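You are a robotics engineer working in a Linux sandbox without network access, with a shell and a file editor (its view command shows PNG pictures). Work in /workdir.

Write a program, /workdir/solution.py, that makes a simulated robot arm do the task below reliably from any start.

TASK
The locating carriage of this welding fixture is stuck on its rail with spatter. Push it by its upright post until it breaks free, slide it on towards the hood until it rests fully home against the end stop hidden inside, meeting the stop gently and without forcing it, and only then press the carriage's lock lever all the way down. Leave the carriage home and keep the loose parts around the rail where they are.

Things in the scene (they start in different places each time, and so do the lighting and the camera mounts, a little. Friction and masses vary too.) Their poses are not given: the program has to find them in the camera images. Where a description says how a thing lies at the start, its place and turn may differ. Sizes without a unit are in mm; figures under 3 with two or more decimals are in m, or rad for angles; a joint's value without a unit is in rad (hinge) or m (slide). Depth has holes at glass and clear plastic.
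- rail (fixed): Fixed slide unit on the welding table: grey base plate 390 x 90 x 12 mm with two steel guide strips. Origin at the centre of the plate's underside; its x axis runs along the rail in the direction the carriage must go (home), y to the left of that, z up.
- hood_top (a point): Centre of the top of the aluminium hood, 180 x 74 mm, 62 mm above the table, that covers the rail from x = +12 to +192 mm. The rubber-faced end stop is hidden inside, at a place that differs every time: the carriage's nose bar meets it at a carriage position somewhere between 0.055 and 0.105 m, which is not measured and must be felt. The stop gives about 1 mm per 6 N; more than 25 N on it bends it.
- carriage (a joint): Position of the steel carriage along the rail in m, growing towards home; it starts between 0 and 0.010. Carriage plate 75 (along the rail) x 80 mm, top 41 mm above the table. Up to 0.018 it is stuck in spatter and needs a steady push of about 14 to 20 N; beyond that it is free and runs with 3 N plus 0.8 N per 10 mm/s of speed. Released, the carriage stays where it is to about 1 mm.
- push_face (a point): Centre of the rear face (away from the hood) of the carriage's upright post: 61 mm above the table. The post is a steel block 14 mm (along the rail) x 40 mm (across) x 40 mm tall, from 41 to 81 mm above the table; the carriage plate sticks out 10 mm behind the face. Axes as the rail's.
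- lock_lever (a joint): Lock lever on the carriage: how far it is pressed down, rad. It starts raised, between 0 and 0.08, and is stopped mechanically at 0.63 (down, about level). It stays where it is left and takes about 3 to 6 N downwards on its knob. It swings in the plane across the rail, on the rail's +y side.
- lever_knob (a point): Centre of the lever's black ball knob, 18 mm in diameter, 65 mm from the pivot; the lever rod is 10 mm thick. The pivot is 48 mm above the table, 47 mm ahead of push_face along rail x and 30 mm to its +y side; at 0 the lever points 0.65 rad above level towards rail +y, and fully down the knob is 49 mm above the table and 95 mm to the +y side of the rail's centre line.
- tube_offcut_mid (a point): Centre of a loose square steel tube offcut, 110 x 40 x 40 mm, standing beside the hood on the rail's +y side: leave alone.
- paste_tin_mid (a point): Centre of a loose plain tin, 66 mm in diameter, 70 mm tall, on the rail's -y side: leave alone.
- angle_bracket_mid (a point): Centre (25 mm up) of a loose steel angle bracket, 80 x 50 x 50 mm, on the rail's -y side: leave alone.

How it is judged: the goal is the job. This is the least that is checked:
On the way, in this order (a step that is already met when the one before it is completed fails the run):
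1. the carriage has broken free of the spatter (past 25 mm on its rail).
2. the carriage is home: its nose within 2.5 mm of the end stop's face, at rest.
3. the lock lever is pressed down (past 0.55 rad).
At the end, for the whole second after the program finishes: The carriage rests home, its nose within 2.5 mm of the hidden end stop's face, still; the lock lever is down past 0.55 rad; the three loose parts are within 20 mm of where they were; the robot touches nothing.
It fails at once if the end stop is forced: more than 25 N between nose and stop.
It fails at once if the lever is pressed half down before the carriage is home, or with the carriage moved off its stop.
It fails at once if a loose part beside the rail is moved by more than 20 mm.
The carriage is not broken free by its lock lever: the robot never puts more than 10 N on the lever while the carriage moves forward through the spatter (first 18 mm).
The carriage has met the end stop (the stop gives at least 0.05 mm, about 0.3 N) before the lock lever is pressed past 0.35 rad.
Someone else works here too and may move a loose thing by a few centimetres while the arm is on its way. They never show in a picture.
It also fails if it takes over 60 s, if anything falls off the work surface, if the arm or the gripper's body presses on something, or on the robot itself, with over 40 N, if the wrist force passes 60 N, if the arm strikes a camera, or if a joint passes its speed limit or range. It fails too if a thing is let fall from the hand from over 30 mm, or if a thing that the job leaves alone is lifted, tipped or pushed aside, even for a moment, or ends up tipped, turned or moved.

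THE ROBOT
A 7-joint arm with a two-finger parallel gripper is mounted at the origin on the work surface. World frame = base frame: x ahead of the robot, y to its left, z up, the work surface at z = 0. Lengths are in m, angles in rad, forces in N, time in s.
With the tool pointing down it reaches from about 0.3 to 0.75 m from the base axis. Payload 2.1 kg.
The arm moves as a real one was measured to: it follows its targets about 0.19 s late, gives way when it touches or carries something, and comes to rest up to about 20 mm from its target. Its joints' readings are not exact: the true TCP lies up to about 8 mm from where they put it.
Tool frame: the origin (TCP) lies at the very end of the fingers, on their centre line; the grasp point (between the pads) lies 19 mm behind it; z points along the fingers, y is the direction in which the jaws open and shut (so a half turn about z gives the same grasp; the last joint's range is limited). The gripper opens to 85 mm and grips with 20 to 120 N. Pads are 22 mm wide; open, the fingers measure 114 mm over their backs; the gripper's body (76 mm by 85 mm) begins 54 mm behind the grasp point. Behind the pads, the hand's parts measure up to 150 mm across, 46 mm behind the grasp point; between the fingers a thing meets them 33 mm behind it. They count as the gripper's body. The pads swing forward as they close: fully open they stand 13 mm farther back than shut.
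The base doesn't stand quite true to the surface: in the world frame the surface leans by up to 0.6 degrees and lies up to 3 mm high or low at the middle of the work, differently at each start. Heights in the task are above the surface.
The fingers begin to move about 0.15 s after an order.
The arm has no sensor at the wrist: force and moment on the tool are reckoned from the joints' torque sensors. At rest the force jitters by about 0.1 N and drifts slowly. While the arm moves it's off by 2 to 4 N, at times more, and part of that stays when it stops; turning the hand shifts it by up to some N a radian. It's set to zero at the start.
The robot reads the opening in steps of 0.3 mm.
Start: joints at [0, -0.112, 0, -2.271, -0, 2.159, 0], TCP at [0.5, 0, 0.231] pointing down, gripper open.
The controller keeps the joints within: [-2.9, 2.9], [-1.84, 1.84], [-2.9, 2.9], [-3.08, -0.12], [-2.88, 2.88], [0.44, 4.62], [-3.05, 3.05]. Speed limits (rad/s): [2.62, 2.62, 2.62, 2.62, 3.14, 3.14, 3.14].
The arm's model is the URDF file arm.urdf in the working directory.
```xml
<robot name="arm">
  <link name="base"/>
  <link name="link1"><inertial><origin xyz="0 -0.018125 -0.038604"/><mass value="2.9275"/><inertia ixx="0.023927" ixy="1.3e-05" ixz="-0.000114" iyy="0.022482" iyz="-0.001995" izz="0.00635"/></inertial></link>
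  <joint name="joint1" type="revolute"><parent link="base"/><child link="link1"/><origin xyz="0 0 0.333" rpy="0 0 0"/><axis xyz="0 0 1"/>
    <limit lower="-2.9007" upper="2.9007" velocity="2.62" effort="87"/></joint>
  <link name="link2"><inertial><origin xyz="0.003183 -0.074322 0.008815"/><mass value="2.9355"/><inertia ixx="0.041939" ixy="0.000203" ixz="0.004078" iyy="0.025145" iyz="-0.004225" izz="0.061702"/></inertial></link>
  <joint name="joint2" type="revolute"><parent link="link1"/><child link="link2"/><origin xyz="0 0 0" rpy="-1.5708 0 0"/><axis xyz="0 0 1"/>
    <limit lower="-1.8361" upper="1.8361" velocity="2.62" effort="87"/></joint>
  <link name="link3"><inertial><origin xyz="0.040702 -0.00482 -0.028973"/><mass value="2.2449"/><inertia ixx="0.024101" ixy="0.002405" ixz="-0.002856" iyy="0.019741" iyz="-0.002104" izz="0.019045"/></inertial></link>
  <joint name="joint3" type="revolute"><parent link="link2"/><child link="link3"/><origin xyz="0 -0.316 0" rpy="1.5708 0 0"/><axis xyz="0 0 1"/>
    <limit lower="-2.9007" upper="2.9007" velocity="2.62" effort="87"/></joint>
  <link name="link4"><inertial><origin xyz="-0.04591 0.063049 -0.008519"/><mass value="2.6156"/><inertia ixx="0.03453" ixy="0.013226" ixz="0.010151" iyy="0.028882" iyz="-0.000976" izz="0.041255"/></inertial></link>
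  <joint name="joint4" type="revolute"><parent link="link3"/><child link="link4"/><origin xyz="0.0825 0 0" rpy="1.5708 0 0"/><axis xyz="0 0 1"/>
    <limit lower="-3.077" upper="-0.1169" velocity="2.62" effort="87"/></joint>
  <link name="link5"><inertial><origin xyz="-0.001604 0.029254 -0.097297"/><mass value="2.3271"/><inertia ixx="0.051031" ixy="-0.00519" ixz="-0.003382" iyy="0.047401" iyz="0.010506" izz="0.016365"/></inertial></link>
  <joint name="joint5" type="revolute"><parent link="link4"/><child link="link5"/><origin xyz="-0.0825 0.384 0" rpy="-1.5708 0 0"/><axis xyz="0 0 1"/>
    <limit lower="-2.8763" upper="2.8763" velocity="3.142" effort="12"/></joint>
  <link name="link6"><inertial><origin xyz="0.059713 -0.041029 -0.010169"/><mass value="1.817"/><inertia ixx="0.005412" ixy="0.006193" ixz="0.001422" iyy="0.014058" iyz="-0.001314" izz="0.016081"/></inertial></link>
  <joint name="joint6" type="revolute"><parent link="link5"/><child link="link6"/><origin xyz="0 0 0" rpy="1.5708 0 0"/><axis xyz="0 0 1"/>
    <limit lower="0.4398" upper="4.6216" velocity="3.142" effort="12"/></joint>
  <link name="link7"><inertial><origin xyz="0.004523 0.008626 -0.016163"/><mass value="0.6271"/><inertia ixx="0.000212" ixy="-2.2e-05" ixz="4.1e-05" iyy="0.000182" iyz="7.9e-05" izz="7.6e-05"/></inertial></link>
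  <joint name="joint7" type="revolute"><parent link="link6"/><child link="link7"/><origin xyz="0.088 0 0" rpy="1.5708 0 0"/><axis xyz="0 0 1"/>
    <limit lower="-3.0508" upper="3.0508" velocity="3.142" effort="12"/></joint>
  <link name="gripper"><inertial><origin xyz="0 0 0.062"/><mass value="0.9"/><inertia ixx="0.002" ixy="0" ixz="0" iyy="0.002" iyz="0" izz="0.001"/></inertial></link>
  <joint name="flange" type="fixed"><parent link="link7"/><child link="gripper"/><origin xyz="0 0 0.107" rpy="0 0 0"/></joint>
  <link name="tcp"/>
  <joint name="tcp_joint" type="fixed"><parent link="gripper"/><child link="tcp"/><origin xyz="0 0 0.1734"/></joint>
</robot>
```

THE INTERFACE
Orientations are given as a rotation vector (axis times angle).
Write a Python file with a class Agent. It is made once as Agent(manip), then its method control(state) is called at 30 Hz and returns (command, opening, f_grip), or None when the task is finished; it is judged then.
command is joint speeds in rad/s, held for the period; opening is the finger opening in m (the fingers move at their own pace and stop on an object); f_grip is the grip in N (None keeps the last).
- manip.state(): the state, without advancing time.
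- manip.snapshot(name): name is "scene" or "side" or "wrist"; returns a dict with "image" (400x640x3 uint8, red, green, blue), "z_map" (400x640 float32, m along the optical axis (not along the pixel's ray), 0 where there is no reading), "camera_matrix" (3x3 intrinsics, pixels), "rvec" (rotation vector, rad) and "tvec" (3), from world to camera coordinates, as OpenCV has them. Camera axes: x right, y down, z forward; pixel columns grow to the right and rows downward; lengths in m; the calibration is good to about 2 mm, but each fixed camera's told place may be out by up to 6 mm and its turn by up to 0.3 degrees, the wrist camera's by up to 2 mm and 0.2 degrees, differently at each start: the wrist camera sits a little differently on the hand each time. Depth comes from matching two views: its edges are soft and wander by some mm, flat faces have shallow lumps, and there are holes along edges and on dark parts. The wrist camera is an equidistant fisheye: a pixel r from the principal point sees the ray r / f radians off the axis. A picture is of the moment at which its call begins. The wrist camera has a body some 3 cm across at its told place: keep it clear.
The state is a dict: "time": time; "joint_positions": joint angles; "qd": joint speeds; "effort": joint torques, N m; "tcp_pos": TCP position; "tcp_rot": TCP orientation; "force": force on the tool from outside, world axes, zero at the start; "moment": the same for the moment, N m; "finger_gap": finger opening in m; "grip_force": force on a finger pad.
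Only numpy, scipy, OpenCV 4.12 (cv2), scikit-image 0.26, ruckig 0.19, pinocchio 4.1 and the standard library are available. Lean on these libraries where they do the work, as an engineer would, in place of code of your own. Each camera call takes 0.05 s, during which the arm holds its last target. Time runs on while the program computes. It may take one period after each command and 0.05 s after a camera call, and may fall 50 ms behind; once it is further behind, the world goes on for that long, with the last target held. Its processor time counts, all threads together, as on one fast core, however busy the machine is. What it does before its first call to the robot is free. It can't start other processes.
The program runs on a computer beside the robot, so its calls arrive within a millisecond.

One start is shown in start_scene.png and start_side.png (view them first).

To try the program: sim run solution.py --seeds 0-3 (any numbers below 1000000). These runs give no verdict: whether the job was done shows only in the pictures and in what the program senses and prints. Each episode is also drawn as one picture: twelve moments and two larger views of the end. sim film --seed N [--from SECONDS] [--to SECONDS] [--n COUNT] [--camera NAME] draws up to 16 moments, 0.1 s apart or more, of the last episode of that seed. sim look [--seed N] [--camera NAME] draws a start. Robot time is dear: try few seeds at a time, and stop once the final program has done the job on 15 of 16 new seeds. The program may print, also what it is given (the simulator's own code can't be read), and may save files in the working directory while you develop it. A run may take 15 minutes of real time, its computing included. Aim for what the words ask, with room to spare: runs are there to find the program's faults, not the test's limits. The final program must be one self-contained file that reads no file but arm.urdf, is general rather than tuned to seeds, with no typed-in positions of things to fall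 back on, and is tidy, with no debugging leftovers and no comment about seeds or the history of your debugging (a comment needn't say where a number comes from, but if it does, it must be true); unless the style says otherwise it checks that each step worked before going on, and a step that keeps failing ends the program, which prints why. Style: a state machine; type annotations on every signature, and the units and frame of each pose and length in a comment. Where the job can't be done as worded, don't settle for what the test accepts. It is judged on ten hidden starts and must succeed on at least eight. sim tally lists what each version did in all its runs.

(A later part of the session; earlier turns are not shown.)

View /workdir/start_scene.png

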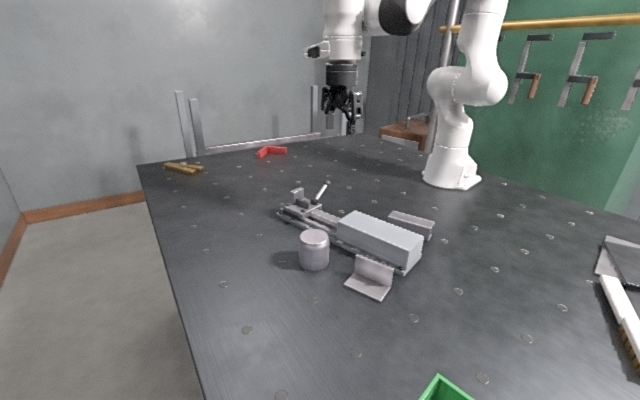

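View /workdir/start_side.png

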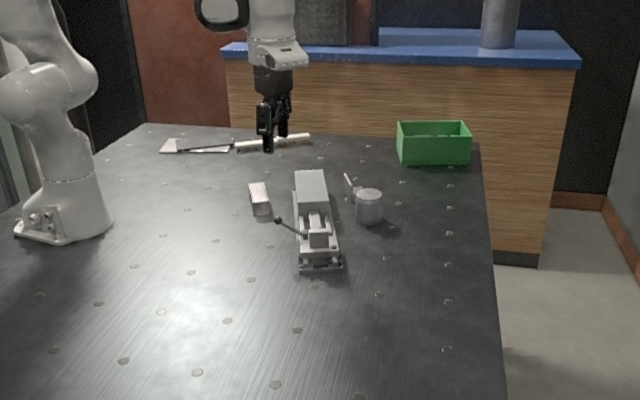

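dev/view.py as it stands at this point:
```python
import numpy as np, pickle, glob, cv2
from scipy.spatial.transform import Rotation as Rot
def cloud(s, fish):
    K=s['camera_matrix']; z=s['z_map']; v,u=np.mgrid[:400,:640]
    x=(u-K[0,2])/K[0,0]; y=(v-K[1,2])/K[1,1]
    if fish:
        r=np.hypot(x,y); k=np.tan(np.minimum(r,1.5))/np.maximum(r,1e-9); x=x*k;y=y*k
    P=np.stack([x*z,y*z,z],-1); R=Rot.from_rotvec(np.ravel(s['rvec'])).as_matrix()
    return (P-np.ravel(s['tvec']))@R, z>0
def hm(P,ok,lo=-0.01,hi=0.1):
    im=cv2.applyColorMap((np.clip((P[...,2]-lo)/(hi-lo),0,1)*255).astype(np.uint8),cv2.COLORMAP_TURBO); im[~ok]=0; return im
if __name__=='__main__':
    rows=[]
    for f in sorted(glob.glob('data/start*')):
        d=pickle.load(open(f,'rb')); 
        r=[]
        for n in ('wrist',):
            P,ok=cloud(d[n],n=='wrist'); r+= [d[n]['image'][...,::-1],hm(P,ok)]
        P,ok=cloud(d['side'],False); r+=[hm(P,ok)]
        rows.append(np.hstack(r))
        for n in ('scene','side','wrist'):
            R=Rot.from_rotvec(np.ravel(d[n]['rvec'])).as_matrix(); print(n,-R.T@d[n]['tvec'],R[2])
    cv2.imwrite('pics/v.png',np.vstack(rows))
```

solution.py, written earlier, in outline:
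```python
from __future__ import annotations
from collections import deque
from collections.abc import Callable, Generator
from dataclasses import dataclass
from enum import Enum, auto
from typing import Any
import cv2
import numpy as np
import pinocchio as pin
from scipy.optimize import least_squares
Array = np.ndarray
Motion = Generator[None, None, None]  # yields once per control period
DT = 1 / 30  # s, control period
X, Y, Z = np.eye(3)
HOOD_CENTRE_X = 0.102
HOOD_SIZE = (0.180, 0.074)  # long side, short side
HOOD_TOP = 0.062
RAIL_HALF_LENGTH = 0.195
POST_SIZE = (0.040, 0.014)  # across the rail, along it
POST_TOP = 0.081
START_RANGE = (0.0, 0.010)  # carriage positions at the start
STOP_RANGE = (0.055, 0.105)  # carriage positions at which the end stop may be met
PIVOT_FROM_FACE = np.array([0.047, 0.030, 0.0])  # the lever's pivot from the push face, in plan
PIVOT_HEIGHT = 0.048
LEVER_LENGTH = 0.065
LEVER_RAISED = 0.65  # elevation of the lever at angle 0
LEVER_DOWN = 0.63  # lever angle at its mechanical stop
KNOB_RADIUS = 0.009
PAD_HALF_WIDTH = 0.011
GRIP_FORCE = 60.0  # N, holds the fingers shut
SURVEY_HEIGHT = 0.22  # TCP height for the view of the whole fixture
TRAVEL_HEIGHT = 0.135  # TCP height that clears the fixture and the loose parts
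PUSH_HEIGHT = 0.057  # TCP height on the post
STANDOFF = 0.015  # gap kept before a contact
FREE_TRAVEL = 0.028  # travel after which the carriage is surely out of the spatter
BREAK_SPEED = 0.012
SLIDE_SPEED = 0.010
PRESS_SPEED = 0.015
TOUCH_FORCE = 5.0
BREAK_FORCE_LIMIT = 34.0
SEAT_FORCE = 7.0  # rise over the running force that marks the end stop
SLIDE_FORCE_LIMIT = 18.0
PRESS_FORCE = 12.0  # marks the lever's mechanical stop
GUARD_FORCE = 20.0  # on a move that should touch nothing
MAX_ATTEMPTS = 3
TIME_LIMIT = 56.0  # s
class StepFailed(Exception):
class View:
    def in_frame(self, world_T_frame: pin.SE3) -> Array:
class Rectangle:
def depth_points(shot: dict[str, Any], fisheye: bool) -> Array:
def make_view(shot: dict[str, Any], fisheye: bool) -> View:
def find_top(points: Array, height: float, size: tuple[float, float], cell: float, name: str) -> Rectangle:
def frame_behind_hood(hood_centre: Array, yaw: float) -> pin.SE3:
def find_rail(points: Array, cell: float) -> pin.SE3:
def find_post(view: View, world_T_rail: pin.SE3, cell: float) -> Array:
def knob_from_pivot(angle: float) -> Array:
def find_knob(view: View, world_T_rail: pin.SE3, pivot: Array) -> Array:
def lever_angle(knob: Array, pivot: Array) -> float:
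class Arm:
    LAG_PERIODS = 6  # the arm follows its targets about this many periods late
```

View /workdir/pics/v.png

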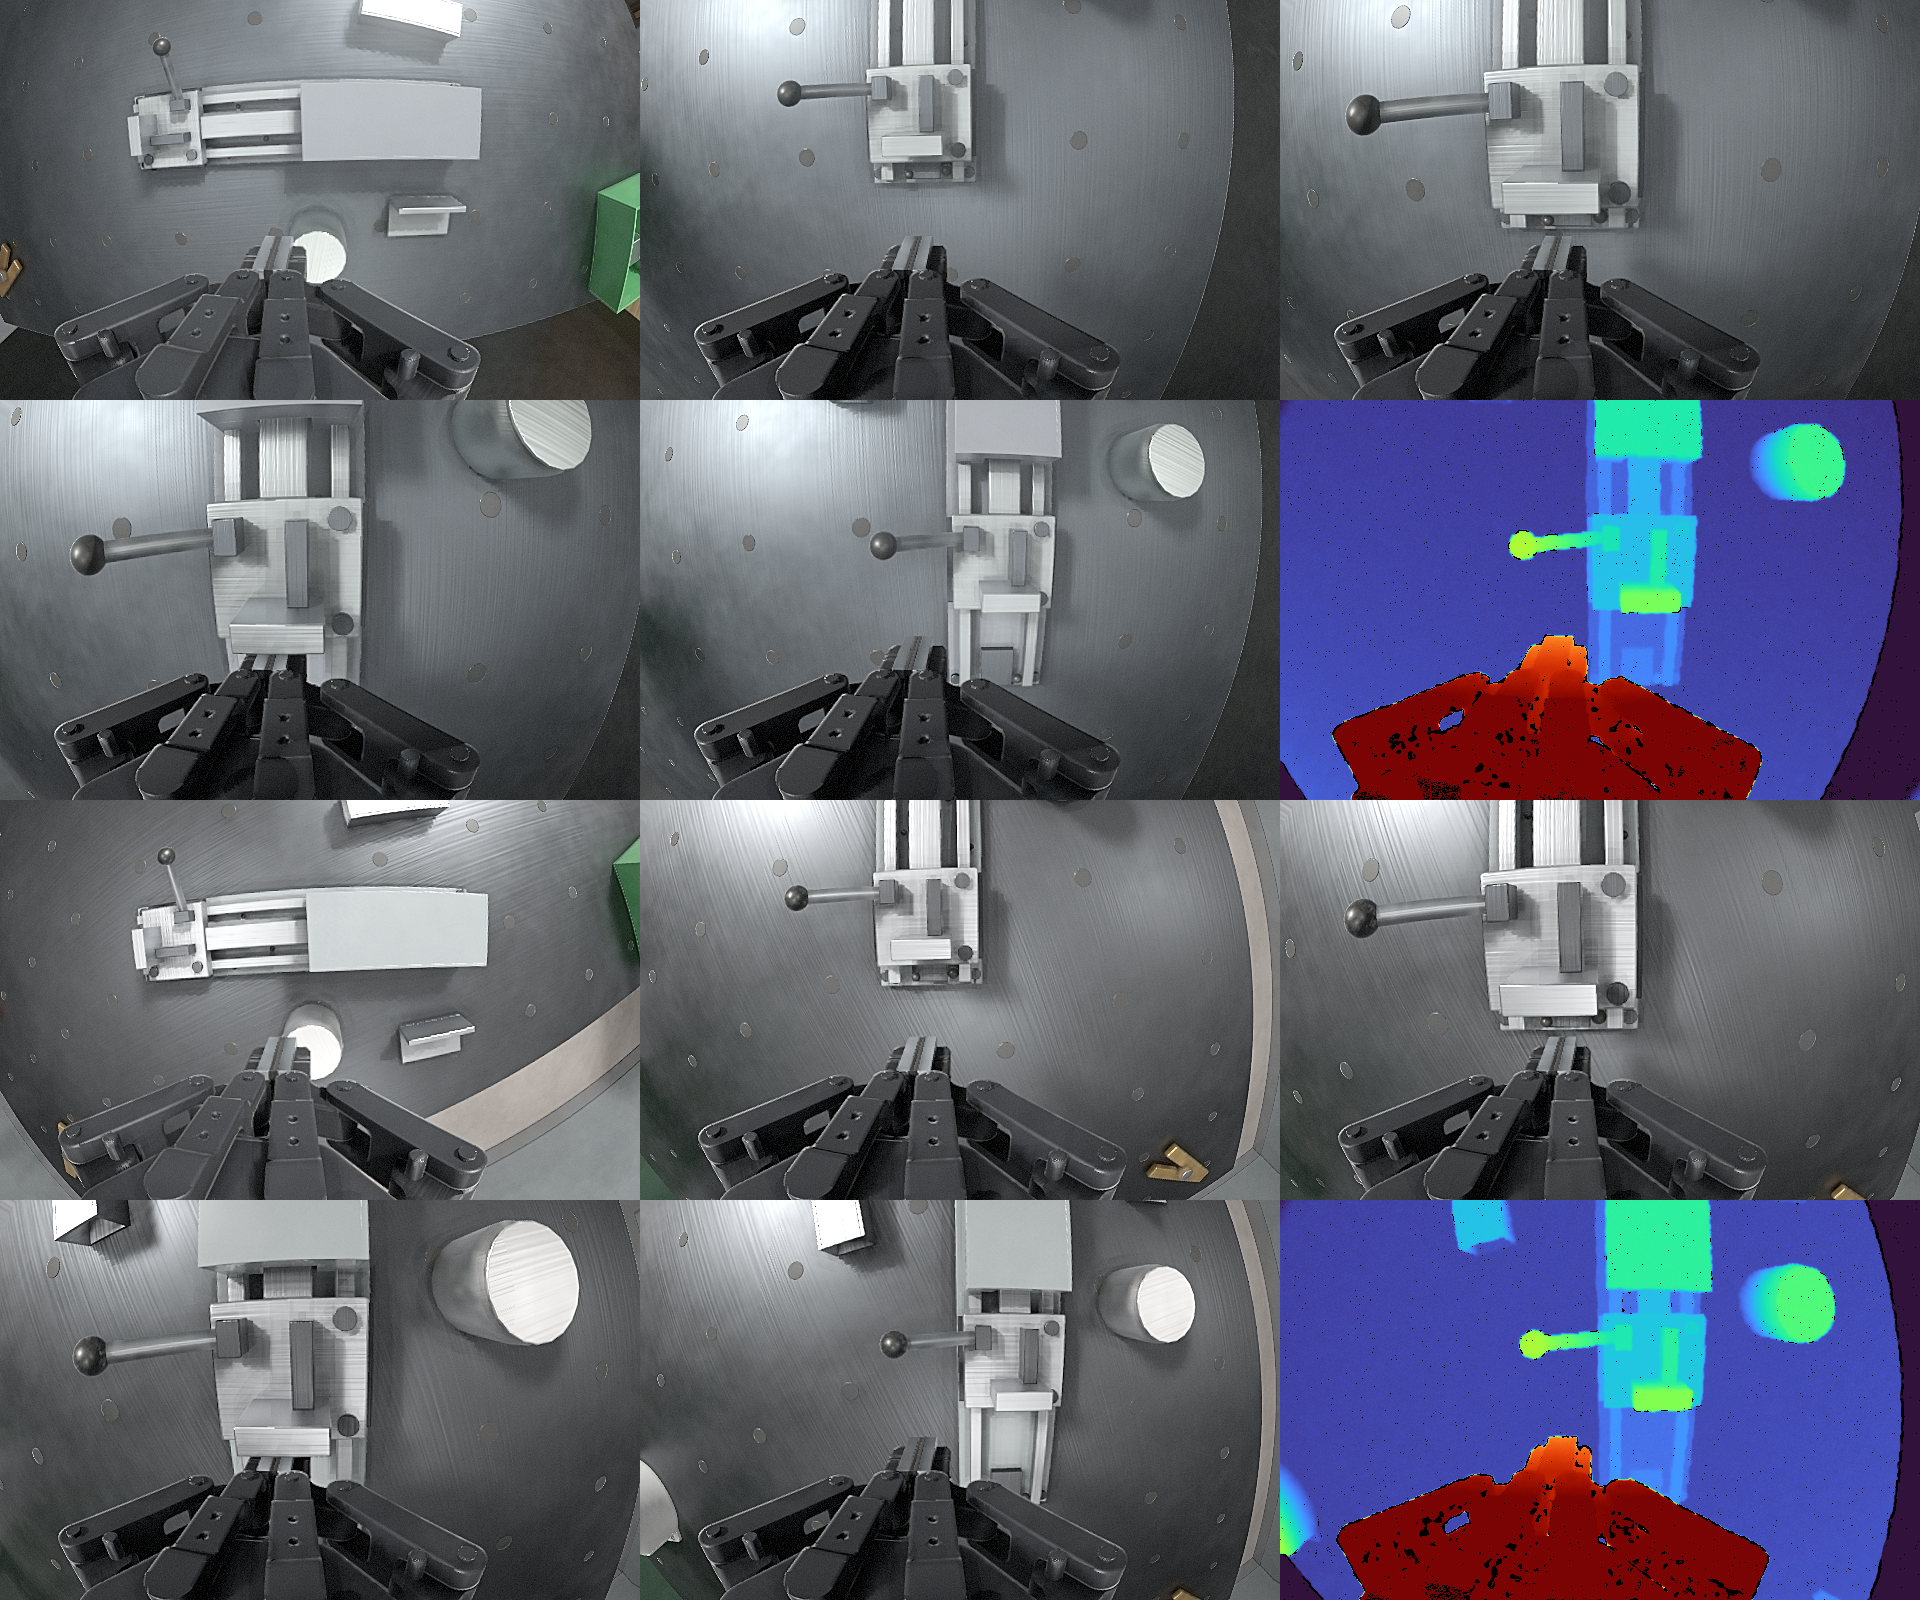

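```bash
cd /workdir; cat > dev/an2.py <<'E'
import sys,glob,pickle; sys.path.insert(0,'.'); sys.path.insert(0,'dev')
from solution import *
from view import cloud,hm
np.set_printoptions(precision=1,suppress=True,linewidth=200,sign=' ')
rows=[]
for i,f in enumerate(sorted(glob.glob('data/probe*'))):
    d=pickle.load(open(f,'rb')); rail=pin.SE3(d['rail']); R=rail.rotation; r=[]
    for k,(sh,T) in d['shots'].items():
        if k in('scene','side'): continue
        T=pin.SE3(T); v=make_view(sh,True); post=find_post(v,rail,.0015 if k=='survey' else .001)
        piv=np.array([post[0]-.007,post[1],post[2]-POST_TOP+PIVOT_HEIGHT])+PIVOT_FROM_FACE
        try: kn=find_knob(v,rail,piv)
        except StepFailed as e: kn=piv*0
        C=pin.SE3(pin.exp3(sh['rvec']),sh['tvec']).inverse(); tc=T.actInv(C)
        P=(depth_points(sh,True)-T.translation)@T.rotation
        m=(P[:,2]>-.025)&(P[:,2]<-.008)&(abs(P[:,1])<.02)&(abs(P[:,0]+.011)<.004)
        print(k,'tcp',rail.actInv(T.translation)*1e3,'post',post*1e3,'knob',kn*1e3,(kn-piv)*1e3,'cam',tc.translation*1e3,'finger',np.percentile(P[m,1],[5,50,95])*1e3,np.median(P[m,0])*1e3)
        Q=v.in_frame(rail); H=np.full((200,500),-1.); o=np.argsort(Q[:,2]); Q=Q[o]; Q=Q[(abs(Q[:,0])<.245)&(Q[:,1]>-.07)&(Q[:,1]<.125)]
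        H[((.126-Q[:,1])/.001).astype(int),((Q[:,0]+.25)/.001).astype(int)]=Q[:,2]
        im=cv2.applyColorMap((np.clip((H+.01)/.11,0,1)*255).astype(np.uint8),cv2.COLORMAP_TURBO); im[H<-.5]=0
        for y in (-37,0,37): im[126-y,::3]=255
        r.append(cv2.resize(im,None,fx=1.8,fy=1.8,interpolation=0))
    rows.append(np.vstack(r))
cv2.imwrite('pics/v.png',np.hstack(rows))
E
python3 dev/an2.py
```

View /workdir/pics/v.png

```text
survey tcp [  5.7 -57.6 216. ] post [-153.6   -0.6   80.5] knob [-114.8   81.4   86.8] [-1.3 52.  39.2] cam [ -69.   -20.2 -142.1] finger [-6.3 -0.5  5.2] -10.277093430292526
post tcp [-198.8   -1.6  134.4] post [-152.     9.4   77.9] knob [-113.1   91.3   84.6] [-1.1 51.9 39.6] cam [ -69.   -20.2 -142.1] finger [-5.7 -0.4  5.2] -10.272851225029553
ready tcp [-185.2    8.5   54. ] post [-150.3    8.5   78. ] knob [-111.3   90.7   84.5] [-1.  52.1 39.5] cam [ -69.1  -20.2 -142.1] finger [-9.6 -0.7  4.9] -10.162451635504933
home tcp [-99.7   7.2  54.1] post [-84.3   5.7  78.7] knob [-42.9  87.   85.3] [  1.4  51.3  39.6] cam [ -69.   -20.2 -142.1] finger [-17.7  -1.8  15. ] -12.857302888335079
knob tcp [-91.4  58.8 134.5] post [-82.7   5.5  79. ] knob [-43.5  87.   85.7] [-0.8 51.6 39.7] cam [ -69.1  -20.2 -142.1] finger [-9.6 -0.7  5.1] -10.24365908457928
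survey tcp [  0.7 -49.8 212.4] post [-154.1   -2.5   80.6] knob [-116.3   82.4   83.3] [-2.2 54.9 35.7] cam [ -69.   -20.2 -142.1] finger [-7.5 -2.   3.3] -9.956044636314303
post tcp [-198.7    0.4  136.8] post [-154.4    6.2   78.3] knob [-115.9   90.9   81.2] [-1.5 54.7 35.9] cam [ -69.   -20.2 -142.1] finger [-7.5 -2.2  3.1] -9.940514518705537
ready tcp [-187.2    4.4   53.8] post [-153.1    5.4   78.1] knob [-114.6   90.6   81.2] [-1.4 55.2 36.1] cam [ -69.   -20.2 -142.1] finger [-7.4 -2.2  3.1] -9.907174834605792
home tcp [-75.9   6.5  53.7] post [-60.8   2.4  79.9] knob [-20.2  87.2  83. ] [  0.6  54.8  36.1] cam [ -69.   -20.2 -142.1] finger [-19.2  -7.   14.8] -11.011393778883534
knob tcp [-69.1  64.3 136.9] post [-59.5   2.9  79.9] knob [-21.1  86.7  83. ] [-1.6 53.8 36.2] cam [ -69.   -20.2 -142.1] finger [-7.4 -2.3  3.3] -9.98030914573362
```

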